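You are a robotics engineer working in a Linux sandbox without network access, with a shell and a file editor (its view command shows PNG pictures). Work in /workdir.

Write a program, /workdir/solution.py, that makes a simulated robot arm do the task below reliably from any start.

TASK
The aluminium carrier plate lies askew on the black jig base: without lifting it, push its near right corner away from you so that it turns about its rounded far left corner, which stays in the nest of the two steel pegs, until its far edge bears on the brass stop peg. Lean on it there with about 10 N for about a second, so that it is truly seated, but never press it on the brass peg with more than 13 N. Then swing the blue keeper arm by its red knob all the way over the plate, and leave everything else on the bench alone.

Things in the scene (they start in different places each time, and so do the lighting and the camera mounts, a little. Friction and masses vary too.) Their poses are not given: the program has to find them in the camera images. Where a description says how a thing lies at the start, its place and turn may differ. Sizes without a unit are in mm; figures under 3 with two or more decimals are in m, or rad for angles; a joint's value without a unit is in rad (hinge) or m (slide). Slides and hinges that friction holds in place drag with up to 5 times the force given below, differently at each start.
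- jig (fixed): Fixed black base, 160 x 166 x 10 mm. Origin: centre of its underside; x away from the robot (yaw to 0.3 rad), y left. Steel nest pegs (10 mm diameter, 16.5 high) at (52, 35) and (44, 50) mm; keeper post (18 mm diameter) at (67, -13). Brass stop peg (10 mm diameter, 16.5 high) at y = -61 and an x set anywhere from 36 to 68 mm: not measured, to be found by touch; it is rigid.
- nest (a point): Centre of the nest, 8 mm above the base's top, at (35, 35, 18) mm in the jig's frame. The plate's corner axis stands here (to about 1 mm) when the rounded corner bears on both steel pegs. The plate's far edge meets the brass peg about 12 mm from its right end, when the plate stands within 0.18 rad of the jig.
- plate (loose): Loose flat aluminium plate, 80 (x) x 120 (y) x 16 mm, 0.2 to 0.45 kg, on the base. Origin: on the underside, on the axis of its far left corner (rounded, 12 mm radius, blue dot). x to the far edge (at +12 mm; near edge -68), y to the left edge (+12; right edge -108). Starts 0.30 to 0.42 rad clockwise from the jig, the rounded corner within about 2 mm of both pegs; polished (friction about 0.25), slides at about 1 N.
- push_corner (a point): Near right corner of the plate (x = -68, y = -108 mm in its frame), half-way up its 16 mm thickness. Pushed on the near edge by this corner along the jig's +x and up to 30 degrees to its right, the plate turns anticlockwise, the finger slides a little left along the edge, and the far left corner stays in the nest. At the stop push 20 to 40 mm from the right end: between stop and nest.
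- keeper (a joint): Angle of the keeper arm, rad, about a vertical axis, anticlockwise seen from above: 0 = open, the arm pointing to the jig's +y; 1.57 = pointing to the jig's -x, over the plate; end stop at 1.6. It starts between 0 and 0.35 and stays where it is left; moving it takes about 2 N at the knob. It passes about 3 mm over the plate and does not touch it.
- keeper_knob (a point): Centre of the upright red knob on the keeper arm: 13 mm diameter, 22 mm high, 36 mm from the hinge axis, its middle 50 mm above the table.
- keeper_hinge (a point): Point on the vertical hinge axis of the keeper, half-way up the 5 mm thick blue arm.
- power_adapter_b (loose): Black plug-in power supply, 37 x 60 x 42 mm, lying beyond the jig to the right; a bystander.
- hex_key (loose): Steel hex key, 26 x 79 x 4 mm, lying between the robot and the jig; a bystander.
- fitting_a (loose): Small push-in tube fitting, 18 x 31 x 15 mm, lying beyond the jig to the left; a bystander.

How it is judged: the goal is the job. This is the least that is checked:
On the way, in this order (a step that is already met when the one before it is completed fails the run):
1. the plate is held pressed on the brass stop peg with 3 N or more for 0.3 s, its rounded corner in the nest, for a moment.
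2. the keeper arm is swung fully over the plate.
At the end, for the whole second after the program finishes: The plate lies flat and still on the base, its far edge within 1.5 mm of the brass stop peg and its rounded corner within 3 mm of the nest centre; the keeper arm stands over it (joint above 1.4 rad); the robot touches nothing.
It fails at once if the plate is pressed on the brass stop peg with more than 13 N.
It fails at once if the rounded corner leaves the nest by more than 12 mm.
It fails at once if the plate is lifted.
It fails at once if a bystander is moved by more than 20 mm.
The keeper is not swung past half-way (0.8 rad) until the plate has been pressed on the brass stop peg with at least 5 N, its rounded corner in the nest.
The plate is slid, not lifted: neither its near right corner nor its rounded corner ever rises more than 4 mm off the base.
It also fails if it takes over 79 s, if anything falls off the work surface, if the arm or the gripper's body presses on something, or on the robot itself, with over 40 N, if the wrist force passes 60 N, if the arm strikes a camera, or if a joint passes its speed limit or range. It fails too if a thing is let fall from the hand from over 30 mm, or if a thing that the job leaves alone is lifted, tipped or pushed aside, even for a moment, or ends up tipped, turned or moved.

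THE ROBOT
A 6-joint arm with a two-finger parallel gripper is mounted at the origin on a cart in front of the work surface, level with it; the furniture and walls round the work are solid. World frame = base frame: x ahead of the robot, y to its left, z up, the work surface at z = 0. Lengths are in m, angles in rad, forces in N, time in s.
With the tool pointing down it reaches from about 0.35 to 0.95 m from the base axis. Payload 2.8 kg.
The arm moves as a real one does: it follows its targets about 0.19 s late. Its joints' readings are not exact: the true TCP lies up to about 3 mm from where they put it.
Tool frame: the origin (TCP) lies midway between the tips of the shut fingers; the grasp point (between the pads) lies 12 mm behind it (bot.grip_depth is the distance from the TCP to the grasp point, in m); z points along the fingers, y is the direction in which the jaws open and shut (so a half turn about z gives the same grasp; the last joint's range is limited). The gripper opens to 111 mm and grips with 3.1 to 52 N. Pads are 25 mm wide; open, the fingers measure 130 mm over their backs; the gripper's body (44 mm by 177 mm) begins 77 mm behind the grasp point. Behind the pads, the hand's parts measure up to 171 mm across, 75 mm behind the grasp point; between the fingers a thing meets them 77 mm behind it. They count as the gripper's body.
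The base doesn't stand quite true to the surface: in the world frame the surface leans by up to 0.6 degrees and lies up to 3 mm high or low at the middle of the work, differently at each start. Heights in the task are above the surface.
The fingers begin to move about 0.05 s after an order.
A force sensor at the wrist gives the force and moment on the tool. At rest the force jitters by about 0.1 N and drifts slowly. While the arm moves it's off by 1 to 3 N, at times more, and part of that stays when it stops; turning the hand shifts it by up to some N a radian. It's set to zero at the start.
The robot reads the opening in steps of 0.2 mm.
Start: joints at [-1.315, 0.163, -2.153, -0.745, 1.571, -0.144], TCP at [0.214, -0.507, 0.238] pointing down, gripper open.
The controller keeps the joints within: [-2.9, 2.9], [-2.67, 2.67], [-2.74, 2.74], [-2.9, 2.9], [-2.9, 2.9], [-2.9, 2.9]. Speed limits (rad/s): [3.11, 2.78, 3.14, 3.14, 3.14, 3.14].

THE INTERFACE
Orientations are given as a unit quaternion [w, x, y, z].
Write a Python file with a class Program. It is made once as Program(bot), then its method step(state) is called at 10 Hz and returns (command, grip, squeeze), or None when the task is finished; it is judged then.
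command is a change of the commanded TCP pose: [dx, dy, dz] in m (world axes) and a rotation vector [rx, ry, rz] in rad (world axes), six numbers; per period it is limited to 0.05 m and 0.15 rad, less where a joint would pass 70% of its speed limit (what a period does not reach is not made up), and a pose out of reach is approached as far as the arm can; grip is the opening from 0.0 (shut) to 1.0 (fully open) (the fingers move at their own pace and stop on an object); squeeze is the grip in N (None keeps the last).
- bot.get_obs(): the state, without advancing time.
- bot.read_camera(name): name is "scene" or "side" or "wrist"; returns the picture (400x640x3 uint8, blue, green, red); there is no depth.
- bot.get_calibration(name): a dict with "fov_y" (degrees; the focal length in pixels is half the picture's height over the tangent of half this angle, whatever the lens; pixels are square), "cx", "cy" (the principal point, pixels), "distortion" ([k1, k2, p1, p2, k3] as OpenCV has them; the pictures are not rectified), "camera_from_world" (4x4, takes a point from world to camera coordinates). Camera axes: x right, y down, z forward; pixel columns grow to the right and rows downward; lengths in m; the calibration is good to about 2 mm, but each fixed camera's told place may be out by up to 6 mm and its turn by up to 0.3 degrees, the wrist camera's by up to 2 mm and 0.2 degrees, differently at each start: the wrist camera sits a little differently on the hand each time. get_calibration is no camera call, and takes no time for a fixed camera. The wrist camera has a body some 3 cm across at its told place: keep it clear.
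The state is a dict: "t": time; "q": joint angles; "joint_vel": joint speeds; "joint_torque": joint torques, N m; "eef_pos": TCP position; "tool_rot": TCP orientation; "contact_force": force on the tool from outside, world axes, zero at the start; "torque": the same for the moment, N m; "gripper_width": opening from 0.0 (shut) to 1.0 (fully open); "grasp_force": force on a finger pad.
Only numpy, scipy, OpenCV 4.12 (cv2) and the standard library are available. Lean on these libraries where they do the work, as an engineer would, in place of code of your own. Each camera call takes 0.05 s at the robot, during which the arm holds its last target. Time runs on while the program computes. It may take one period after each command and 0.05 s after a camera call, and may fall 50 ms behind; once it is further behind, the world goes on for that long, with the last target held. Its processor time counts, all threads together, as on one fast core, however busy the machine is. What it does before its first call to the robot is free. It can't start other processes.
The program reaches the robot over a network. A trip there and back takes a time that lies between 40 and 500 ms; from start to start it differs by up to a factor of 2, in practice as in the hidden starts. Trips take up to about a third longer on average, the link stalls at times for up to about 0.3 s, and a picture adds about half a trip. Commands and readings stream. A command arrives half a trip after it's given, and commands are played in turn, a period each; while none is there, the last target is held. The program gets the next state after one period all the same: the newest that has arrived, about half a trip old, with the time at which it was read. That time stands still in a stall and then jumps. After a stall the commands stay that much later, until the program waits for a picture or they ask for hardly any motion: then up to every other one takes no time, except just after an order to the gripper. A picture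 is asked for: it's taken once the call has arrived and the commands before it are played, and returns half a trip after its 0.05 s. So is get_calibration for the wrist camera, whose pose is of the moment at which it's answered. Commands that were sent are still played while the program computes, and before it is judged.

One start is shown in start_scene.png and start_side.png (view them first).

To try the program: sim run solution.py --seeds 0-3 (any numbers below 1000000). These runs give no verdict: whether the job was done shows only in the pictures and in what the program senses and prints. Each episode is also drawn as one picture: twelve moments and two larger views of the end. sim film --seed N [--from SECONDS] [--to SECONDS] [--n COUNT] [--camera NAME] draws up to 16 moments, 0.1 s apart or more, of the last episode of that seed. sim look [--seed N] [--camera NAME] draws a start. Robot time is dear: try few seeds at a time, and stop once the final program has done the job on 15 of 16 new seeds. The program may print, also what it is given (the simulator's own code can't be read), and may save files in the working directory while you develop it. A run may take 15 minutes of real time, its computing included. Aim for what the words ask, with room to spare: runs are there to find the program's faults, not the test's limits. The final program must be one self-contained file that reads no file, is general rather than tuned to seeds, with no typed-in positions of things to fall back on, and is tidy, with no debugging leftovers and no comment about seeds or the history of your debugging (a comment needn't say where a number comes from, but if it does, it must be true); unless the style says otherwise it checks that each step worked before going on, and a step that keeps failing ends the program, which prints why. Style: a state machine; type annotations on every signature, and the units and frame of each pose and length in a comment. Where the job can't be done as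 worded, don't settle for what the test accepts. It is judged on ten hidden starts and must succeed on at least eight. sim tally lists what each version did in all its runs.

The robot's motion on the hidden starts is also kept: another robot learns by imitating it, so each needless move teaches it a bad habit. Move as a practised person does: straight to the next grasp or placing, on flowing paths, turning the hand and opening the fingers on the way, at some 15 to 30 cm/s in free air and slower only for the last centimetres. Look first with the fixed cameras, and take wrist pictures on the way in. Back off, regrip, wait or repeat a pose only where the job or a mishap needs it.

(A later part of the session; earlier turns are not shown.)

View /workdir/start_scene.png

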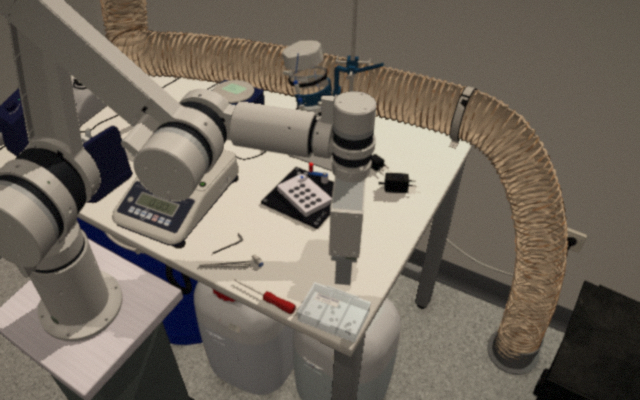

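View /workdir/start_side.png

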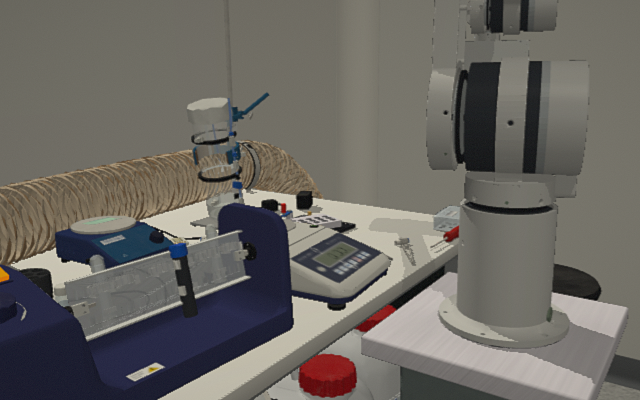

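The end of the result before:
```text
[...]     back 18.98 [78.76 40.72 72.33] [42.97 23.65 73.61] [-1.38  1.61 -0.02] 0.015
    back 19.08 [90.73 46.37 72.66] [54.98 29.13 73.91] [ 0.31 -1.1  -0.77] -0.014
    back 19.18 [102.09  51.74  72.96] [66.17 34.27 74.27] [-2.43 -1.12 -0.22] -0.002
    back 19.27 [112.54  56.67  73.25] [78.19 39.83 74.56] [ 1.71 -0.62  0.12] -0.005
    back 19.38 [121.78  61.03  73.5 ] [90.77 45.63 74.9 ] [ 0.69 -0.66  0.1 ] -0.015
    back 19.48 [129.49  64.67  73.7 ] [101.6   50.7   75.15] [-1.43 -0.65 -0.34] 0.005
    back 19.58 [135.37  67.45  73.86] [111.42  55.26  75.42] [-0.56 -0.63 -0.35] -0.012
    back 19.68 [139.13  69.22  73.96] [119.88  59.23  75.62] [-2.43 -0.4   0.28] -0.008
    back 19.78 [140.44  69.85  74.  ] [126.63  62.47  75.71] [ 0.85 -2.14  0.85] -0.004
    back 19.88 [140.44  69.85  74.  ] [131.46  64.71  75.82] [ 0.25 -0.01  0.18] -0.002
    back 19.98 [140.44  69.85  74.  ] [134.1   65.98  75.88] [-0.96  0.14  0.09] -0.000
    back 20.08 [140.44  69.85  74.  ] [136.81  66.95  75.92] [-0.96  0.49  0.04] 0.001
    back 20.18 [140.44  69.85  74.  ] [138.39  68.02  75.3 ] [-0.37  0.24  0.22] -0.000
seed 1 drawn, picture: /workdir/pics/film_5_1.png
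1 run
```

```bash
cd /workdir; cat > dev/part2.py <<'E'


# --------------------------------------------------------------------------- motion

PERIOD = 0.1  # s
FREE_SPEED = 0.25  # m/s
WORK_SPEED = 0.035  # m/s, pushing
ACCELERATION = 0.5  # m/s^2
TURN_LENGTH = 0.2  # m of path that a radian of hand turn counts for
SQUEEZE = 30.0  # N; the fingers stay shut and serve as one pusher

# Waypoint: TCP x, y, z (m, world frame), yaw of the tool's x axis (rad, world frame), speed (m/s).
Waypoint = tuple[float, float, float, float, float]


def plan_path(start: Array, waypoints: list[Waypoint]) -> Array:
    """Poses (x, y, z, yaw; m, rad, world frame), one per period, from rest to rest.

    The path rounds the corners at the inner waypoints and ends on the last one.
    """
    control = np.array([(*start, waypoints[0][4]), *waypoints])
    degree = min(2, len(control) - 1)
    knots = np.r_[np.zeros(degree), np.linspace(0, 1, len(control) - degree + 1), np.ones(degree)]
    curve = BSpline(knots, control, degree)(np.linspace(0, 1, 600))
    poses, speed = curve[:, :4], curve[:, 4]
    lengths = np.linalg.norm(np.diff(poses, axis=0) * (1, 1, 1, TURN_LENGTH), axis=1) + 1e-9
    gain = 2 * ACCELERATION * np.r_[0, lengths.cumsum()]
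    square = np.r_[0, speed[1:-1] ** 2, 0]
    square = np.minimum.accumulate(square - gain) + gain
    square = np.minimum.accumulate((square + gain)[::-1])[::-1] - gain
    speed = np.sqrt(square.clip(0))
    times = np.r_[0, (2 * lengths / (speed[1:] + speed[:-1])).cumsum()]
    ticks = np.linspace(0, times[-1], int(np.ceil(times[-1] / PERIOD)) + 1)[1:]
    return np.column_stack([np.interp(ticks, times, column) for column in poses.T])


def world_from_tool(state: dict[str, Any]) -> Array:
    """The tool's pose in a state, 4x4, m."""
    pose = np.eye(4)
    pose[:3, :3] = Rotation.from_quat(state["tool_rot"], scalar_first=True).as_matrix()
    pose[:3, 3] = state["eef_pos"]
    return pose


# --------------------------------------------------------------------------- the job

# The plate is pushed with one upright edge of the shut fingers, so that the point of contact is known.
PUSH_YAW = 0.35 - np.pi / 2  # rad, tool x axis, jig frame
PUSH_EDGE = np.array([0.0125, 0.008, 0.0])  # m from the TCP, along tool x and along the push
PUSH_HEIGHT = 0.017  # m, fingertips, jig frame
LOOK_FROM = np.array([-0.080, -0.005, 0.135])  # m, TCP, jig frame
PUSH_START_Y, PUSH_END_Y = -0.097, -0.082  # m, contact on the near edge, plate frame
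MAX_PUSH_SLANT = np.radians(28)  # to the right of the jig's x
PRESS_SLANT = np.radians(8)  # to the left of the plate's x, which keeps the corner in the nest
STAND_OFF = 0.005  # m short of the stop, where the gap is measured
TOUCH_MARGIN = 0.0008  # m short of the stop, where feeling for it begins

LEAN_FORCE = 9.0  # N on top of the 1 N or so that slides the plate
LEAN_TOLERANCE = 0.7  # N
STIFFNESS = 11e3  # N/m, on the high side of that of arm and contact together
CREEP_SPEED = 0.002  # m/s at most
LEAN_TIME = 1.0  # s

# The knob is pushed with the narrow side of the shut fingers, which turns with the arm part of the
# way. This keeps the wide gripper body and the camera clear of the glassware beyond the jig.
KNOB_HEIGHT = 0.047  # m, fingertips, jig frame
KNOB_OFFSET = 0.0125 + KNOB_RADIUS  # m from the TCP to the knob's axis, along tool x
FACE_RANGE = (0.47, 1.30)  # rad, keeper angles between which the hand turns with the arm
KEEPER_SHUT = 1.57  # rad
KEEPER_ENOUGH = 1.48  # rad
CLEAR_HEIGHT = 0.085  # m, fingertips, jig frame: over everything on the jig

MAX_TRIES = 3

Command = tuple[Array, float, float]


class Phase(Enum):
    LOCATE = auto()
    SURVEY = auto()
    PUSH = auto()
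    SEAT = auto()
    LEAN = auto()
    SWING = auto()
    INSPECT = auto()
    WITHDRAW = auto()
    DONE = auto()


Motion = Generator[Command, None, None]
Step = Generator[Command, None, Phase]

# Where to take up the job again when a phase fails; any other failure ends it.
RETRY_FROM = {Phase.LOCATE: Phase.LOCATE, Phase.SURVEY: Phase.SURVEY,
              Phase.LEAN: Phase.SEAT, Phase.INSPECT: Phase.SWING}


class Program:
    """State machine: each phase is a generator of commands that returns the next phase."""

    def __init__(self, bot: Any) -> None:
        self.bot = bot
        self.wrist_lens = bot.get_calibration("wrist")
        self.state = bot.get_obs()
        tool = world_from_tool(self.state)
        self.camera_from_tool = self.wrist_lens["camera_from_world"] @ tool
        # Commanded pose: TCP x, y, z (m) and the yaw of the tool's x axis (rad), world frame.
        self.pose = np.r_[tool[:3, 3], np.arctan2(tool[1, 0], tool[0, 0])]
        self.forces: deque[Array] = deque(maxlen=8)  # latest readings, N, world frame
        self.trips: list[float] = []  # measured round trips of the link, s
        self.layout: Layout | None = None
        self.contact = np.zeros(3)  # finger on the seated plate, m, plate frame
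        self.tare = np.zeros(3)  # force reading while the plate slides freely, N, world frame
        self.way_out = np.zeros(3)  # unit vector away from what the fingers push, world frame
        self.failures = dict.fromkeys(Phase, 0)
        self.handlers: dict[Phase, Callable[[], Step]] = {
            Phase.LOCATE: self.locate, Phase.SURVEY: self.survey, Phase.PUSH: self.push,
            Phase.SEAT: self.seat, Phase.LEAN: self.lean, Phase.SWING: self.swing,
            Phase.INSPECT: self.inspect, Phase.WITHDRAW: self.withdraw}
        self.phase = Phase.LOCATE
        self.running = self.locate()

    def step(self, state: dict[str, Any]) -> Command | None:
        self.state = state
        self.forces.append(np.array(state["contact_force"]))
        while self.phase is not Phase.DONE:
            try:
                return next(self.running)
            except StopIteration as finished:
                self.enter(finished.value)
            except StepFailed as failure:
                self.failures[self.phase] += 1
                again = self.phase in RETRY_FROM and self.failures[self.phase] < MAX_TRIES
                print(f"{self.phase.name}: {failure}; {'trying again' if again else 'giving up'}")
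                self.enter(RETRY_FROM[self.phase] if again else Phase.WITHDRAW)
        return None

    def enter(self, phase: Phase) -> None:
        self.phase = phase
        if phase is not Phase.DONE:
            self.running = self.handlers[phase]()

    # ----- moving and sensing

    def command(self, pose: Array) -> Command:
        """The command that takes the target to `pose` (x, y, z, yaw; m, rad, world frame)."""
        change, self.pose = pose - self.pose, pose
        return np.r_[change[:3], 0.0, 0.0, change[3]], 0.0, SQUEEZE

    def hold(self, periods: int) -> Motion:
        for _ in range(periods):
            yield self.command(self.pose)

    def follow(self, waypoints: list[Waypoint], force_limit: float = np.inf) -> Motion:
        """Move along a rounded path; fail if the wrist force stays over `force_limit` (N)."""
        for pose in plan_path(self.pose, waypoints):
            if np.linalg.norm(list(self.forces)[-2:], axis=1).min() > force_limit:
                raise StepFailed(f"something is in the way (over {force_limit:.0f} N)")
            yield self.command(pose)

    def waypoint(self, point: Array, yaw: float, speed: float) -> Waypoint:
        """Waypoint from a TCP position (m) and tool yaw (rad) in the jig frame, and a speed (m/s)."""
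        return (*self.layout.world(point), self.layout.yaw + yaw, speed)

    def shifted(self, shift: Array, speed: float) -> Waypoint:
        """Waypoint `shift` (m, world frame) from the commanded pose, at a speed (m/s)."""
        return (*(self.pose[:3] + shift), self.pose[3], speed)

    def picture(self, camera: str) -> View:
        """Take a picture with the arm at rest, and time the link by it."""
        asked = self.state["t"]
        image = self.bot.read_camera(camera)
        self.state = self.bot.get_obs()
        self.trips.append(float(np.clip((self.state["t"] - asked - 0.05) / 1.5, 0.04, 0.8)))
        if camera == "wrist":
            return View(image, self.wrist_lens, self.camera_from_tool @ np.linalg.inv(world_from_tool(self.state)))
        lens = self.bot.get_calibration(camera)
        return View(image, lens, lens["camera_from_world"])

    def measure_seating(self) -> Layout:
        """The layout in a new wrist picture, taken with the fingers at the plate."""
        view = self.picture("wrist")
        seen = fit_jig_and_plate(view, self.layout)
        seen.stop_x = find_stop(view, seen)
        return seen

    def press_direction(self) -> Array:
        """Unit vector, world frame, along which the plate is pressed home."""
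        return heading(self.layout.yaw + self.layout.seated_angle() + PRESS_SLANT)

    def stop_arm(self) -> float:
        """Lever arm of the brass peg about the nest, m."""
        return float((NEST - (self.layout.stop_x, STOP_Y, 0.0)) @ heading(self.layout.seated_angle() + np.pi / 2))

    def loads(self) -> tuple[float, float]:
        """Finger's push square to the plate's edge, and the force that puts on the brass peg, N."""
        on_plate = self.tare - np.mean(list(self.forces)[-2:], axis=0)
        force = on_plate @ turn(self.layout.yaw + self.layout.seated_angle())
        return float(force[0]), float(np.cross(self.contact, force)[2]) / self.stop_arm()

    # ----- phases

    def locate(self) -> Step:
        """Find the jig roughly with the scene camera."""
        yield from ()
        self.layout = spot_jig(self.picture("scene"))
        return Phase.SURVEY

    def survey(self) -> Step:
        """Come in over the near edge, shutting the fingers, and measure everything on the jig."""
        rise = 0.03 * self.failures[Phase.SURVEY] * UP
        yield from self.follow([self.waypoint(LOOK_FROM + rise, PUSH_YAW, FREE_SPEED)])
        yield from self.hold(3)
        view = self.picture("wrist")
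        self.layout = centre_on_jig(view, self.layout)
        self.layout = fit_jig_and_plate(view, self.layout)
        self.layout.stop_x = find_stop(view, self.layout)
        self.layout.keeper_angle = find_keeper(view, self.layout)
        return Phase.PUSH

    def push(self) -> Step:
        """Drop behind the near right corner and turn the plate until it is just short of the stop."""
        seated = turn(self.layout.seated_angle())
        start = self.layout.from_plate(np.array([PLATE_NEAR, PUSH_START_Y, PUSH_HEIGHT]))
        short = NEST - STAND_OFF * heading(self.layout.seated_angle() + PRESS_SLANT)
        for end_y in np.arange(PUSH_END_Y, PUSH_END_Y + 0.012, 0.001):
            self.contact = np.array([PLATE_NEAR, end_y, PUSH_HEIGHT])
            end = short + seated @ self.contact
            slant = -np.arctan2(end[1] - start[1], end[0] - start[0])
            if slant <= MAX_PUSH_SLANT:
                break
        edge = turn(PUSH_YAW) @ PUSH_EDGE
        behind = start - edge - 0.014 * heading(self.layout.plate_angle)
        self.way_out = -self.press_direction()
        yield from self.follow([self.waypoint(behind + 0.05 * UP, PUSH_YAW, FREE_SPEED),
                                self.waypoint(behind + 0.015 * UP, PUSH_YAW, 0.10),
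                                self.waypoint(behind, PUSH_YAW, WORK_SPEED),
                                self.waypoint(start - edge, PUSH_YAW, WORK_SPEED),
                                self.waypoint((start + end) / 2 - edge, PUSH_YAW, WORK_SPEED),
                                self.waypoint(end - edge, PUSH_YAW, 0.015)], force_limit=8.0)
        yield from self.hold(3)
        try:
            seen = self.measure_seating()
        except StepFailed as failure:
            print(f"PUSH: {failure}; feeling for the stop from here")
            free = 0.0
        else:
            if np.linalg.norm(seen.pivot - NEST) > 0.005 or seen.stop_gap() > 3 * STAND_OFF:
                raise StepFailed("the plate has not turned about the nest")
            self.layout.stop_x = seen.stop_x
            free = seen.stop_gap() * -self.contact[1] / self.stop_arm() - TOUCH_MARGIN
        yield from self.hold(1)
        self.tare = np.median(list(self.forces)[-4:], axis=0)
        if free > 0:
            yield from self.follow([self.shifted(free * self.press_direction(), 0.008)])
        return Phase.SEAT

    def seat(self) -> Step:
        """Feel for the stop and build up the leaning force.

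        The readings are late. So the advance that they cannot show yet is never more than would
        make up the missing force if all of it were pressed into the stop.
        """
        delay = 1.35 * float(np.median(self.trips)) + 0.4
        direction = np.r_[self.press_direction(), 0.0]
        start, began = self.pose, self.state["t"]
        sent: list[tuple[float, float]] = []  # time of the reading acted on (s), advance (m)
        while True:
            now = self.state["t"]
            missing = LEAN_FORCE - max(self.loads())
            unseen = sum(advance for then, advance in sent if now < then + delay)
            if abs(missing) < LEAN_TOLERANCE and abs(unseen) * STIFFNESS < LEAN_TOLERANCE:
                return Phase.LEAN
            if (self.pose - start) @ direction > 2 * STAND_OFF or now > began + 20:
                raise StepFailed("the plate does not come to bear on the stop")
            advance = 0.0
            if not sent or now > sent[-1][0]:
                room = missing / STIFFNESS - unseen
                if room * missing > 0:
                    advance = float(np.clip(0.5 * room, -CREEP_SPEED * PERIOD, CREEP_SPEED * PERIOD))
                sent.append((now, advance))
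            yield self.command(self.pose + advance * direction)

    def lean(self) -> Step:
        """Keep leaning, see meanwhile that the plate is seated, and ease off."""
        began = self.state["t"]
        seen = self.measure_seating()
        while self.state["t"] < began + LEAN_TIME - self.trips[-1]:
            yield from self.hold(1)
        if seen.stop_gap() > 0.001 or np.linalg.norm(seen.pivot - NEST) > 0.0028:
            raise StepFailed("the plate is not seen to be seated")
        if self.loads()[1] < 5.0:
            raise StepFailed("the plate does not bear hard enough on the stop")
        seen.keeper_angle = self.layout.keeper_angle
        self.layout = seen
        return Phase.SWING

    def swing(self) -> Step:
        """Let go, pass over the jig, push the knob round and rise clear of it."""
        def at_knob(angle: float, back: float, height: float, speed: float) -> Waypoint:
            """Fingers `back` (m) from the knob at a keeper angle (rad), tips at `height` (m, jig frame)."""
            face = float(np.clip(angle, *FACE_RANGE))
            point = knob_axis(angle) + KNOB_OFFSET * heading(face) + back * heading(angle)
            return self.waypoint(point + height * UP, face - np.pi, speed)

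        path = []
        if self.way_out.any():
            clear = (self.layout.origin[2] + CLEAR_HEIGHT - self.pose[2]) * UP
            path = [self.shifted(0.001 * self.way_out, 0.004), self.shifted(0.003 * self.way_out, 0.02),
                    self.shifted(0.008 * self.way_out + 0.002 * UP, 0.08),
                    self.shifted(0.008 * self.way_out + 0.4 * clear, FREE_SPEED),
                    self.shifted(-0.025 * self.way_out + clear, FREE_SPEED)]
        first = self.layout.keeper_angle
        path += [at_knob(first, 0.004, CLEAR_HEIGHT, FREE_SPEED),
                 at_knob(first, 0.016, CLEAR_HEIGHT - 0.01, 0.12),
                 at_knob(first, 0.016, KNOB_HEIGHT, 0.06),
                 at_knob(first, 0.004, KNOB_HEIGHT, WORK_SPEED)]
        angles = np.linspace(first, KEEPER_SHUT, 16)
        path += [at_knob(angle, 0.0, KNOB_HEIGHT, float(np.interp(KEEPER_SHUT - angle, (0, 0.3), (0.02, 0.12))))
                 for angle in angles]
        self.way_out = np.zeros(3)
        yield from self.follow(path, force_limit=25.0)
        yield from self.hold(2)
        yield from self.follow([at_knob(KEEPER_SHUT, 0.010, KNOB_HEIGHT, 0.06),
                                at_knob(KEEPER_SHUT, 0.012, CLEAR_HEIGHT + 0.02, FREE_SPEED)])
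        return Phase.INSPECT

    def inspect(self) -> Step:
        """See that the keeper stands over the plate and that the plate is still seated."""
        yield from self.hold(3)
        view = self.picture("wrist")
        self.layout = fit_jig_and_plate(view, self.layout)
        self.layout.keeper_angle = find_keeper(view, self.layout)
        if self.layout.keeper_angle < KEEPER_ENOUGH:
            raise StepFailed(f"the keeper stands at only {self.layout.keeper_angle:.2f} rad")
        gap, off_nest = self.layout.stop_gap(), np.linalg.norm(self.layout.pivot - NEST)
        print(f"{'Done' if gap < 0.0015 and off_nest < 0.003 else 'The plate has shifted'}: "
              f"keeper at {self.layout.keeper_angle:.2f} rad, plate {1e3 * gap:.1f} mm from the stop, "
              f"its corner {1e3 * off_nest:.1f} mm from the nest")
        return Phase.DONE

    def withdraw(self) -> Step:
        """After a failure, take the fingers off whatever they touch."""
        if self.layout is not None:
            rise = max(self.layout.origin[2] + CLEAR_HEIGHT - self.pose[2], 0.0)
            if rise > 0:
                yield from self.follow([self.shifted(0.008 * self.way_out, WORK_SPEED),
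                                        self.shifted(0.008 * self.way_out + rise * UP, 0.1)])
        return Phase.DONE
E
cat > dev/dbg.py <<'E'


import pickle as _pk
_P=Program
class Program(_P):
    def __init__(s,bot):
        s.log=[];s.shots=[];s.seen=[]; super().__init__(bot)
    def picture(s,c):
        v=super().picture(c); s.shots.append((s.phase.name,v.image,v.lens,v.camera_from_world,s.state)); return v
    def measure_seating(s):
        m=super().measure_seating(); print('%s t=%.1f gap %.2f pivot %s ang %.3f stop %.1f  dO %s'%(s.phase.name,s.state['t'],m.stop_gap()*1e3,(m.pivot[:2]*1e3).round(1),m.plate_angle,m.stop_x*1e3,((m.origin-s.layout.origin)*1e3).round(1))); return m
    def enter(s,p):
        if p is Phase.PUSH: l=s.layout; print('survey',l.origin.round(4),'yaw %.3f ang %.3f stop %.1f keeper %.2f'%(l.yaw,l.plate_angle,l.stop_x*1e3,l.keeper_angle),(l.pivot[:2]*1e3).round(1)); s.l0=dict(vars(l))
        super().enter(p)
    def step(s,st):
        r=super().step(st)
        ld=s.loads() if s.phase.name in('SEAT','LEAN','SWING') else (0,0)
        s.log.append((s.phase.name,s.pose.copy(),st,ld))
        if r is None:
            ph=[x[0] for x in s.log]
            if 'SWING' in ph:
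                i=ph.index('SWING'); L=np.array([x[3] for x in s.log]); Rp=turn(s.l0['yaw']+s.layout.seated_angle())
                raw=np.array([x[2]['contact_force'] for x in s.log])
                print('trips',np.round(s.trips,2),'seat steps',ph.count('SEAT'),'tare',(s.tare@Rp).round(1),'lean',L[i-1].round(1),'raw',(raw[i-1]@Rp).round(1),'max',L[:i].max(0).round(1),'release max',L[i:i+14].max(0).round(1),'contact %.0f'%(s.contact[1]*1e3),'knob F %.1f'%np.linalg.norm(raw[i+20:],axis=1).max())
            _pk.dump((getattr(s,'l0',None),s.shots,s.log,s.tare,s.contact),open('dev/runs/r_%d_%d.pkl'%(s.l0['origin'][0]*1e3,-s.l0['origin'][1]*1e3),'wb'))
        return r
E
mkdir -p dev/runs; cat > dev/mk.sh <<'E'
cat dev/part1.py dev/part2.py > solution.py; cat solution.py dev/dbg.py > dev/traced.py
E
sh dev/mk.sh; sim run dev/traced.py --seeds 0-1
```

```text
seed 0: ran (18.57 s, 0.2 s of it while the program computed)
  peaks (forces smoothed over 0.04 s; joint_speed as a share of its limit): {'wrist_N': 13.22, 'joint_speed': 0.41}
  printed:
    survey [ 0.416  -0.2438  0.001 ] yaw -0.296 ang -0.320 stop 62.7 keeper -0.01 [35. 35.]
    PUSH t=5.9 gap 8.13 pivot [35.7 35.4] ang 0.022 stop 62.9  dO [0.2 1.  0.8]
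    LEAN t=10.5 gap -0.11 pivot [35.7 35.4] ang 0.102 stop 62.5  dO [-0.1  1.   0.9]
    Done: keeper at 1.48 rad, plate 0.6 mm from the stop, its corner 0.4 mm from the nest
    trips [0.08 0.09 0.09 0.12 0.1 ] seat steps 34 tare [-1.1 -0.3  0.1] lean [8.6 5.5] raw [-9.7 -2.3  4.5] max [8.6 5.5] release max [8.6 5.4] contact -79 knob F 13.8
seed 1: ran (18.3 s, 0.38 s of it while the program computed)
  peaks (forces smoothed over 0.04 s; joint_speed as a share of its limit): {'wrist_N': 10.88, 'joint_speed': 0.41}
  printed:
    survey [ 0.5061 -0.2229 -0.003 ] yaw 0.264 ang -0.328 stop 47.0 keeper 0.16 [35.1 35.2]
    PUSH t=5.4 gap 5.60 pivot [36.4 35.6] ang -0.123 stop 47.3  dO [-0.5  0.7  0.9]
    LEAN t=10.0 gap 0.11 pivot [36.2 35.7] ang -0.066 stop 47.0  dO [-0.3  0.9  0.7]
    Done: keeper at 1.55 rad, plate 0.7 mm from the stop, its corner 0.7 mm from the nest
    trips [0.08 0.08 0.08 0.08 0.08] seat steps 37 tare [-1.3 -0.2  0.4] lean [8.8 6.5] raw [-10.   -1.7   3.3] max [8.9 6.6] release max [8.7 6.3] contact -82 knob F 5.3
seed 0 drawn, picture: /workdir/pics/film_7_0.png
seed 1 drawn, picture: /workdir/pics/film_7_1.png
2 run
```

```bash
cd /workdir; cat > dev/show.py <<'E'
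import sys,pickle; sys.path.insert(0,'.')
from solution import *
np.set_printoptions(precision=2,suppress=True,linewidth=200)
l0,shots,log,tare,contact=pickle.load(open(sys.argv[1],'rb')); l=Layout(**l0)
Rp=turn(l.yaw+l.seated_angle())
for ph,p,st,ld in log:
    if ph in sys.argv[2:]:
        R=Rp if ph!='SWING' else turn(l.yaw)
        print(ph,'%.2f'%st['t'],(p[:3]-l.origin)@R*1e3,(st['eef_pos']-l.origin)@R*1e3,st['contact_force']@R,np.array(ld),'%.2f'%(p[3]-l.yaw))
E
python3 dev/show.py dev/runs/r_416_243.pkl PUSH SEAT LEAN SWING; python3 -c "
import cv2,numpy as np,pickle,glob
cv2.imwrite('/tmp/m.png',np.hstack([np.vstack([s[1] for s in pickle.load(open(f,'rb'))[1][1:]]) for f in sorted(glob.glob('dev/runs/*'))]))"
```

View /tmp/m.png

```text
PUSH 2.42 [-79.58  -0.46 131.65] [-78.85  -1.95 136.35] [ 0.06  0.1  -0.54] [0 0] -1.22
PUSH 2.78 [-80.37  -1.76 124.77] [-79.07  -0.71 134.89] [ 0.56  0.02 -0.68] [0 0] -1.22
PUSH 2.88 [-81.67  -3.87 113.28] [-79.03  -0.67 134.76] [ 0.15 -0.34 -0.05] [0 0] -1.22
PUSH 2.98 [-83.41  -6.71  97.17] [-78.77  -0.83 134.17] [ 0.28 -0.17  0.27] [0 0] -1.22
PUSH 3.08 [-85.44 -10.01  76.52] [-78.33  -1.15 130.52] [0.66 1.13 0.87] [0 0] -1.22
PUSH 3.18 [-86.93 -12.44  56.48] [-78.18  -1.38 122.56] [ 0.07 -0.34 -0.05] [0 0] -1.22
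PUSH 3.28 [-87.13 -12.77  40.91] [-78.73  -3.34 110.16] [ 0.72 -0.13  0.34] [0 0] -1.22
PUSH 3.38 [-87.13 -12.77  29.97] [-80.04  -6.35  93.  ] [-0.17 -0.38 -0.5 ] [0 0] -1.22
PUSH 3.48 [-87.03 -12.82  22.76] [-82.44  -8.53  72.33] [-0.14  1.32 -0.62] [0 0] -1.22
PUSH 3.58 [-85.2  -13.66  18.51] [-85.01  -8.97  52.55] [ 0.1  -0.36 -0.48] [0 0] -1.22
PUSH 3.68 [-82.18 -15.04  17.1 ] [-87.68  -7.92  37.06] [ 0.12 -0.22 -0.07] [0 0] -1.22
PUSH 3.78 [-79.1  -16.48  17.  ] [-89.94  -6.43  26.48] [ 0.3  -0.63  0.6 ] [0 0] -1.22
PUSH 3.88 [-76.09 -18.04  17.  ] [-89.89  -6.49  19.92] [ 0.26  0.18 -0.49] [0 0] -1.22
PUSH 3.98 [-73.14 -19.72  17.  ] [-86.18  -9.25  17.42] [-0.87  0.46  0.01] [0 0] -1.22
PUSH 4.08 [-70.25 -21.5   17.  ] [-81.01 -13.72  18.42] [ 0.38 -0.78 -0.  ] [0 0] -1.22
PUSH 4.18 [-67.41 -23.35  17.  ] [-78.14 -16.22  17.26] [ 0.26 -0.62 -0.39] [0 0] -1.22
PUSH 4.28 [-64.61 -25.25  17.  ] [-75.79 -17.99  16.61] [0.38 0.01 0.34] [0 0] -1.22
PUSH 4.38 [-61.89 -27.09  17.  ] [-72.29 -20.53  17.31] [-1.44  0.27 -0.47] [0 0] -1.22
PUSH 4.48 [-59.31 -28.85  17.  ] [-69.3  -22.76  17.76] [-0.99  0.49 -0.41] [0 0] -1.22
PUSH 4.58 [-56.89 -30.49  17.  ] [-66.46 -24.87  17.81] [-0.67  0.03 -0.2 ] [0 0] -1.22
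PUSH 4.68 [-54.65 -32.01  17.  ] [-63.83 -26.81  17.69] [-1.34 -1.03  0.44] [0 0] -1.22
PUSH 4.78 [-52.59 -33.4   17.  ] [-61.25 -28.7   17.6 ] [-1.22 -0.43 -0.38] [0 0] -1.22
PUSH 4.88 [-50.72 -34.67  17.  ] [-58.8  -30.52  17.59] [-0.74 -0.42  0.18] [0 0] -1.22
PUSH 4.98 [-49.01 -35.83  17.  ] [-56.48 -32.2   17.61] [-0.53  0.04  0.02] [0 0] -1.22
PUSH 5.08 [-47.48 -36.87  17.  ] [-54.36 -33.76  17.58] [-0.94 -0.24 -0.54] [0 0] -1.22
PUSH 5.18 [-46.09 -37.81  17.  ] [-52.4  -35.23  17.6 ] [-1.04 -0.98 -0.34] [0 0] -1.22
PUSH 5.28 [-45.08 -38.5   17.  ] [-50.75 -36.41  17.59] [-1.01 -0.75 -0.11] [0 0] -1.22
PUSH 5.38 [-45.08 -38.5   17.  ] [-49.03 -37.71  17.57] [-1.08  0.18 -0.  ] [0 0] -1.22
PUSH 5.48 [-45.08 -38.5   17.  ] [-47.42 -38.49  17.6 ] [-1.13 -0.56  0.03] [0 0] -1.22
PUSH 5.58 [-45.08 -38.5   17.  ] [-45.96 -38.78  17.62] [-1.12 -0.31  0.1 ] [0 0] -1.22
PUSH 5.68 [-45.08 -38.5   17.  ] [-45.24 -38.94  17.67] [-0.85 -0.14  0.27] [0 0] -1.22
PUSH 6.03 [-44.42 -38.4   17.  ] [-44.98 -38.87  17.55] [-1.09 -0.21  0.17] [0 0] -1.22
PUSH 6.12 [-43.7 -38.3  17. ] [-44.95 -38.91  17.55] [-1.19 -0.29  0.13] [0 0] -1.22
PUSH 6.22 [-42.97 -38.2   17.  ] [-44.93 -38.89  17.55] [-1.3  -0.5  -0.12] [0 0] -1.22
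PUSH 6.33 [-42.25 -38.09  17.  ] [-44.62 -38.82  17.43] [-1.31 -0.61  0.34] [0 0] -1.22
PUSH 6.42 [-41.53 -37.99  17.  ] [-44.14 -38.65  17.25] [-1.42 -0.42 -0.37] [0 0] -1.22
PUSH 6.53 [-40.8  -37.89  17.  ] [-43.33 -38.64  17.49] [-1.23 -0.64 -0.38] [0 0] -1.22
PUSH 6.62 [-40.08 -37.78  17.  ] [-42.49 -38.64  17.77] [-1.43 -0.3   0.03] [0 0] -1.22
PUSH 6.72 [-39.42 -37.69  17.  ] [-41.75 -38.52  17.79] [-0.86 -0.21  0.25] [0 0] -1.22
SEAT 6.83 [-39.22 -37.66  17.  ] [-41.09 -38.38  17.68] [-1.05 -0.22  0.06] [-0.14 -0.08] -1.22
SEAT 6.92 [-39.02 -37.63  17.  ] [-40.42 -38.25  17.6 ] [-1.73  0.03  0.16] [0.29 0.35] -1.22
SEAT 7.03 [-38.83 -37.6   17.  ] [-39.74 -38.16  17.61] [-1.2  -0.38 -0.22] [0.36 0.35] -1.22
SEAT 7.12 [-38.73 -37.59  17.  ] [-39.27 -38.13  17.64] [-1.56 -0.43  0.11] [0.28 0.12] -1.22
SEAT 7.22 [-38.69 -37.58  17.  ] [-39.05 -38.08  17.6 ] [-1.46 -0.19  0.03] [0.41 0.3 ] -1.22
SEAT 7.33 [-38.66 -37.58  17.  ] [-38.86 -38.02  17.56] [-1.16 -0.18  0.04] [0.21 0.22] -1.22
SEAT 7.42 [-38.55 -37.56  17.  ] [-38.71 -38.02  17.58] [-1.49 -0.33 -0.3 ] [0.22 0.18] -1.22
SEAT 7.53 [-38.39 -37.54  17.  ] [-38.63 -37.98  17.56] [-1.27 -0.38 -0.2 ] [0.27 0.16] -1.22
SEAT 7.62 [-38.22 -37.52  17.  ] [-38.54 -37.99  17.6 ] [-1.41 -0.31 -0.42] [0.24 0.13] -1.22
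SEAT 7.72 [-38.1 -37.5  17. ] [-38.53 -37.98  17.56] [-1.96 -0.63  0.03] [0.58 0.32] -1.22
SEAT 7.83 [-38.04 -37.49  17.  ] [-38.41 -38.01  17.57] [-2.53 -0.75  0.18] [1.14 0.62] -1.22
SEAT 7.92 [-38.04 -37.49  17.  ] [-38.33 -38.02  17.55] [-3.66 -1.03  0.94] [1.99 1.17] -1.22
SEAT 8.03 [-38.03 -37.49  17.  ] [-38.3  -37.95  17.49] [-4.72 -1.71  1.17] [3.09 1.72] -1.22
SEAT 8.12 [-37.99 -37.48  17.  ] [-38.26 -37.97  17.5 ] [-5.6  -1.77  1.6 ] [4.06 2.24] -1.22
SEAT 8.22 [-37.9  -37.47  17.  ] [-38.21 -37.99  17.51] [-5.67 -1.93  1.9 ] [4.54 2.55] -1.22
SEAT 8.32 [-37.8  -37.46  17.  ] [-38.25 -37.98  17.5 ] [-5.81 -2.15  1.84] [4.64 2.51] -1.22
SEAT 8.43 [-37.74 -37.45  17.  ] [-38.22 -37.97  17.51] [-6.05 -1.93  1.96] [4.83 2.66] -1.22
SEAT 8.53 [-37.72 -37.44  17.  ] [-38.21 -37.94  17.48] [-6.81 -2.01  2.31] [5.34 3.11] -1.22
SEAT 8.62 [-37.72 -37.44  17.  ] [-38.14 -37.96  17.5 ] [-7.03 -2.3   2.52] [5.82 3.37] -1.22
SEAT 8.72 [-37.72 -37.44  17.  ] [-38.16 -37.94  17.46] [-7.62 -2.33  3.01] [6.23 3.59] -1.22
SEAT 8.82 [-37.71 -37.44  17.  ] [-38.16 -37.94  17.46] [-7.99 -2.37  3.03] [6.71 3.95] -1.22
SEAT 8.93 [-37.66 -37.44  17.  ] [-38.14 -37.9   17.45] [-8.05 -2.38  3.31] [6.92 4.1 ] -1.22
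SEAT 9.03 [-37.61 -37.43  17.  ] [-38.16 -37.95  17.45] [-8.01 -2.34  3.24] [6.93 4.13] -1.22
SEAT 9.12 [-37.57 -37.42  17.  ] [-38.13 -37.96  17.46] [-8.2  -2.2   3.47] [7.01 4.25] -1.22
SEAT 9.22 [-37.57 -37.42  17.  ] [-38.13 -37.95  17.45] [-8.46 -2.63  3.29] [7.24 4.33] -1.22
SEAT 9.32 [-37.57 -37.42  17.  ] [-38.13 -37.94  17.42] [-8.83 -2.43  3.63] [7.55 4.51] -1.22
SEAT 9.43 [-37.57 -37.42  17.  ] [-38.07 -37.94  17.45] [-9.04 -2.57  3.85] [7.84 4.76] -1.22
SEAT 9.53 [-37.57 -37.42  17.  ] [-38.1  -37.96  17.43] [-9.04 -2.6   3.8 ] [7.94 4.78] -1.22
SEAT 9.62 [-37.54 -37.42  17.  ] [-38.09 -37.91  17.41] [-9.11 -2.48  4.12] [7.98 4.84] -1.22
SEAT 9.72 [-37.52 -37.42  17.  ] [-38.1  -37.92  17.42] [-9.35 -2.61  3.79] [8.13 4.96] -1.22
SEAT 9.82 [-37.5  -37.41  17.  ] [-38.11 -37.92  17.4 ] [-9.09 -2.73  3.76] [8.13 4.87] -1.22
SEAT 9.93 [-37.49 -37.41  17.  ] [-38.07 -37.94  17.43] [-8.97 -2.56  3.84] [7.94 4.73] -1.22
SEAT 10.03 [-37.49 -37.41  17.  ] [-38.09 -37.99  17.44] [-9.37 -2.49  3.74] [8.07 4.93] -1.22
SEAT 10.12 [-37.49 -37.41  17.  ] [-38.09 -37.96  17.46] [-9.42 -2.34  4.01] [8.3  5.18] -1.22
LEAN 10.22 [-37.49 -37.41  17.  ] [-38.12 -37.94  17.42] [-9.61 -2.3   4.39] [8.42 5.35] -1.22
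LEAN 10.62 [-37.49 -37.41  17.  ] [-38.06 -37.97  17.44] [-9.7  -2.39  4.45] [8.56 5.44] -1.22
LEAN 10.72 [-37.49 -37.41  17.  ] [-38.09 -37.95  17.42] [-9.73 -2.62  4.21] [8.62 5.38] -1.22
LEAN 10.82 [-37.49 -37.41  17.  ] [-38.1  -37.94  17.41] [-9.57 -2.54  4.32] [8.55 5.28] -1.22
LEAN 10.93 [-37.49 -37.41  17.  ] [-38.07 -37.97  17.43] [-9.68 -2.36  4.21] [8.53 5.34] -1.22
LEAN 11.03 [-37.49 -37.41  17.  ] [-38.09 -37.93  17.41] [-9.72 -2.28  4.46] [8.6  5.49] -1.22
SWING 11.12 [-33.48 -41.37  17.  ] [-33.68 -41.9   17.44] [-9.18 -3.48  4.3 ] [8.51 5.38] -1.22
SWING 11.22 [-33.93 -41.48  17.  ] [-33.69 -41.89  17.42] [-9.09 -3.44  4.45] [8.36 5.21] -1.22
SWING 11.32 [-34.55 -41.64  17.  ] [-33.68 -41.91  17.45] [-9.39 -3.38  4.33] [8.46 5.33] -1.22
SWING 11.43 [-35.68 -41.93  17.06] [-33.69 -41.92  17.43] [-9.15 -3.43  4.43] [8.49 5.36] -1.22
SWING 11.53 [-38.47 -42.64  17.99] [-33.73 -41.9   17.4 ] [-9.25 -3.53  4.37] [8.42 5.25] -1.22
SWING 11.62 [-40.67 -43.2   24.78] [-33.71 -41.9   17.41] [-9.39 -3.46  4.55] [8.54 5.34] -1.22
SWING 11.72 [-40.3 -43.1  37.1] [-33.71 -41.87  17.42] [-9.36 -3.46  4.42] [8.6  5.41] -1.22
SWING 11.82 [-33.5  -41.37  52.87] [-33.86 -41.73  17.7 ] [-5.37 -2.53 -1.54] [6.55 3.94] -1.22
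SWING 11.93 [-20.52 -37.74  70.  ] [-34.4  -41.28  21.87] [ 1.33 -0.51  0.24] [1.07 0.15] -1.23
SWING 12.03 [ -8.06 -31.77  77.98] [-36.13 -40.91  29.7 ] [-0.02 -0.59 -1.36] [-1.69 -1.61] -1.33
SWING 12.12 [  1.99 -25.98  81.6 ] [-35.48 -41.18  41.88] [ 0.3  -0.61 -0.7 ] [-1.18 -1.19] -1.43
SWING 12.22 [ 11.08 -20.34  83.67] [-28.9  -40.12  57.17] [-0.33 -0.64  0.98] [-1.02 -1.06] -1.55
SWING 12.32 [ 19.62 -14.79  84.91] [-16.08 -37.24  72.37] [-0.31  0.74  0.62] [-0.79 -0.39] -1.66
SWING 12.43 [27.79 -9.31 85.59] [ -4.94 -31.97  80.72] [-1.26  0.92  0.4 ] [-0.42  0.48] -1.77
SWING 12.53 [35.71 -3.88 85.89] [  4.23 -25.95  83.83] [-1.1   1.81  0.07] [-0.08  1.14] -1.89
SWING 12.62 [43.45  1.52 85.92] [ 12.67 -20.08  85.11] [-0.39  0.1   0.24] [-0.46  0.52] -2.00
SWING 12.72 [51.22  6.89 85.85] [ 21.15 -14.54  86.57] [ 0.14 -0.65  0.57] [-0.95 -0.76] -2.12
SWING 12.82 [59.05 12.22 85.67] [29.84 -9.33 88.76] [-0.13 -0.36 -0.34] [-1.05 -1.01] -2.23
SWING 12.93 [66.92 17.48 85.38] [38.6  -4.22 91.23] [ 0.86 -1.28 -0.46] [-1.38 -1.52] -2.35
SWING 13.03 [74.85 22.6  84.88] [46.7   1.08 92.11] [ 1.42 -1.87 -0.07] [-2.07 -2.65] -2.46
SWING 13.12 [82.88 27.51 84.05] [54.4   6.52 91.84] [-0.27 -0.54  1.45] [-1.55 -1.93] -2.56
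SWING 13.22 [90.73 31.64 82.44] [62.18 11.78 91.54] [-0.02 -0.87 -0.05] [-0.88 -1.  ] -2.65
SWING 13.32 [98.59 32.52 72.95] [70.12 16.97 91.24] [ 1.63 -1.04 -0.09] [-1.8  -1.98] -2.67
SWING 13.43 [99.87 32.51 62.55] [78.12 21.99 90.75] [0.49 1.06 1.33] [-2.16 -1.63] -2.67
SWING 13.53 [99.27 32.52 54.43] [86.37 26.34 89.77] [-0.82  0.53 -0.45] [-1.03 -0.08] -2.67
SWING 13.62 [96.53 32.54 48.83] [93.98 29.15 85.2 ] [-0.28 -0.68 -0.31] [-0.55 -0.27] -2.67
SWING 13.72 [91.88 32.57 47.93] [96.77 30.86 74.62] [-0.8  -0.33 -0.16] [-0.51 -0.54] -2.67
SWING 13.82 [87.06 32.61 47.93] [98.14 31.42 63.69] [-0.47 -1.31 -0.3 ] [-0.38 -0.64] -2.67
SWING 13.92 [78.6  32.24 47.93] [97.6  31.72 55.14] [-0.34 -1.51 -0.81] [-0.54 -1.19] -2.67
SWING 14.03 [68.26 29.41 47.93] [97.51 31.76 51.52] [ 0.31 -1.07  0.01] [-0.95 -1.46] -2.66
SWING 14.12 [64.54 28.66 47.93] [92.43 33.21 49.86] [ 0.59 -0.17  0.38] [-1.48 -1.47] -2.60
SWING 14.22 [62.07 28.4  47.93] [84.34 35.27 47.16] [ 0.94  0.51 -0.35] [-1.88 -1.27] -2.54
SWING 14.32 [59.71 28.06 47.93] [76.51 35.4  46.74] [ 4.56 11.69  5.7 ] [-4.5   0.55] -2.48
SWING 14.43 [57.38 27.58 47.93] [69.49 34.52 46.75] [ 1.96 10.3   1.43] [-5.55  3.03] -2.43
SWING 14.53 [55.08 26.97 47.93] [65.16 33.44 46.7 ] [1.86 9.24 2.07] [-4.07  3.48] -2.37
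SWING 14.62 [52.82 26.23 47.93] [62.08 32.85 46.55] [1.62 6.62 1.6 ] [-3.7   2.53] -2.31
SWING 14.72 [50.6  25.35 47.93] [59.54 32.36 46.54] [1.24 6.22 2.49] [-3.23  1.89] -2.25
SWING 14.82 [48.44 24.34 47.93] [57.06 31.85 46.5 ] [-0.2   7.56  2.69] [-2.37  2.97] -2.19
SWING 14.93 [46.34 23.21 47.93] [54.69 31.17 46.46] [0.71 6.55 1.81] [-2.13  3.3 ] -2.13
SWING 15.03 [44.32 21.96 47.93] [52.4  30.4  46.47] [-0.37  6.75  2.1 ] [-2.    3.13] -2.07
SWING 15.12 [42.37 20.59 47.93] [50.27 29.57 46.39] [-0.76  7.88  3.27] [-1.34  4.17] -2.02
SWING 15.22 [40.5  19.11 47.93] [47.91 28.4  46.36] [-0.86  8.04  2.86] [-1.17  4.77] -1.96
SWING 15.32 [38.68 17.36 47.93] [45.76 27.31 46.32] [-2.14  7.29  1.82] [-0.45  5.2 ] -1.90
SWING 15.43 [36.8  14.16 47.93] [43.7  25.97 46.28] [-0.86  7.97  3.19] [-0.45  5.18] -1.85
SWING 15.53 [35.86  8.54 47.93] [41.66 24.59 46.18] [-2.67  7.18  2.61] [-0.18  5.37] -1.84
SWING 15.62 [35.73  6.3  47.93] [39.95 23.08 46.17] [-0.36  7.35  2.92] [-0.39  4.97] -1.84
SWING 15.72 [35.73  6.3  47.93] [37.97 20.71 46.04] [-2.15  7.5   2.67] [-0.67  4.84] -1.84
SWING 15.82 [35.73  6.3  47.93] [36.33 16.61 45.88] [-2.11  6.51  0.23] [0.25 5.35] -1.84
SWING 15.93 [35.73  8.32 48.57] [35.72 13.03 45.96] [-1.11  5.54 -1.6 ] [-0.16  4.31] -1.84
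SWING 16.02 [35.72 11.73 53.49] [35.38 11.3  45.97] [-1.1   4.49 -0.34] [-0.55  3.27] -1.84
SWING 16.12 [35.72 14.11 61.54] [35.22 10.66 45.95] [-1.09  5.07 -0.91] [-0.54  3.12] -1.84
SWING 16.23 [35.72 15.95 72.67] [35.57 10.09 47.06] [ 0.92  4.04 -3.87] [-1.52  2.1 ] -1.84
SWING 16.32 [35.72 17.3  86.63] [37.    9.11 51.74] [ 2.57  2.73 -3.01] [-3.21 -0.2 ] -1.84
SWING 16.40 [35.72 17.95 97.35] [36.38  9.37 55.81] [ 2.06  2.03 -4.04] [-3.66 -1.3 ] -1.84
SWING 16.52 [ 35.72  18.22 103.78] [36.04 10.45 67.22] [-0.17  0.72  0.11] [-2.19 -0.7 ] -1.84
SWING 16.62 [ 35.72  18.3  105.93] [36.58 12.03 79.47] [ 0.31  0.29 -0.95] [-1.22 -0.46] -1.84
```

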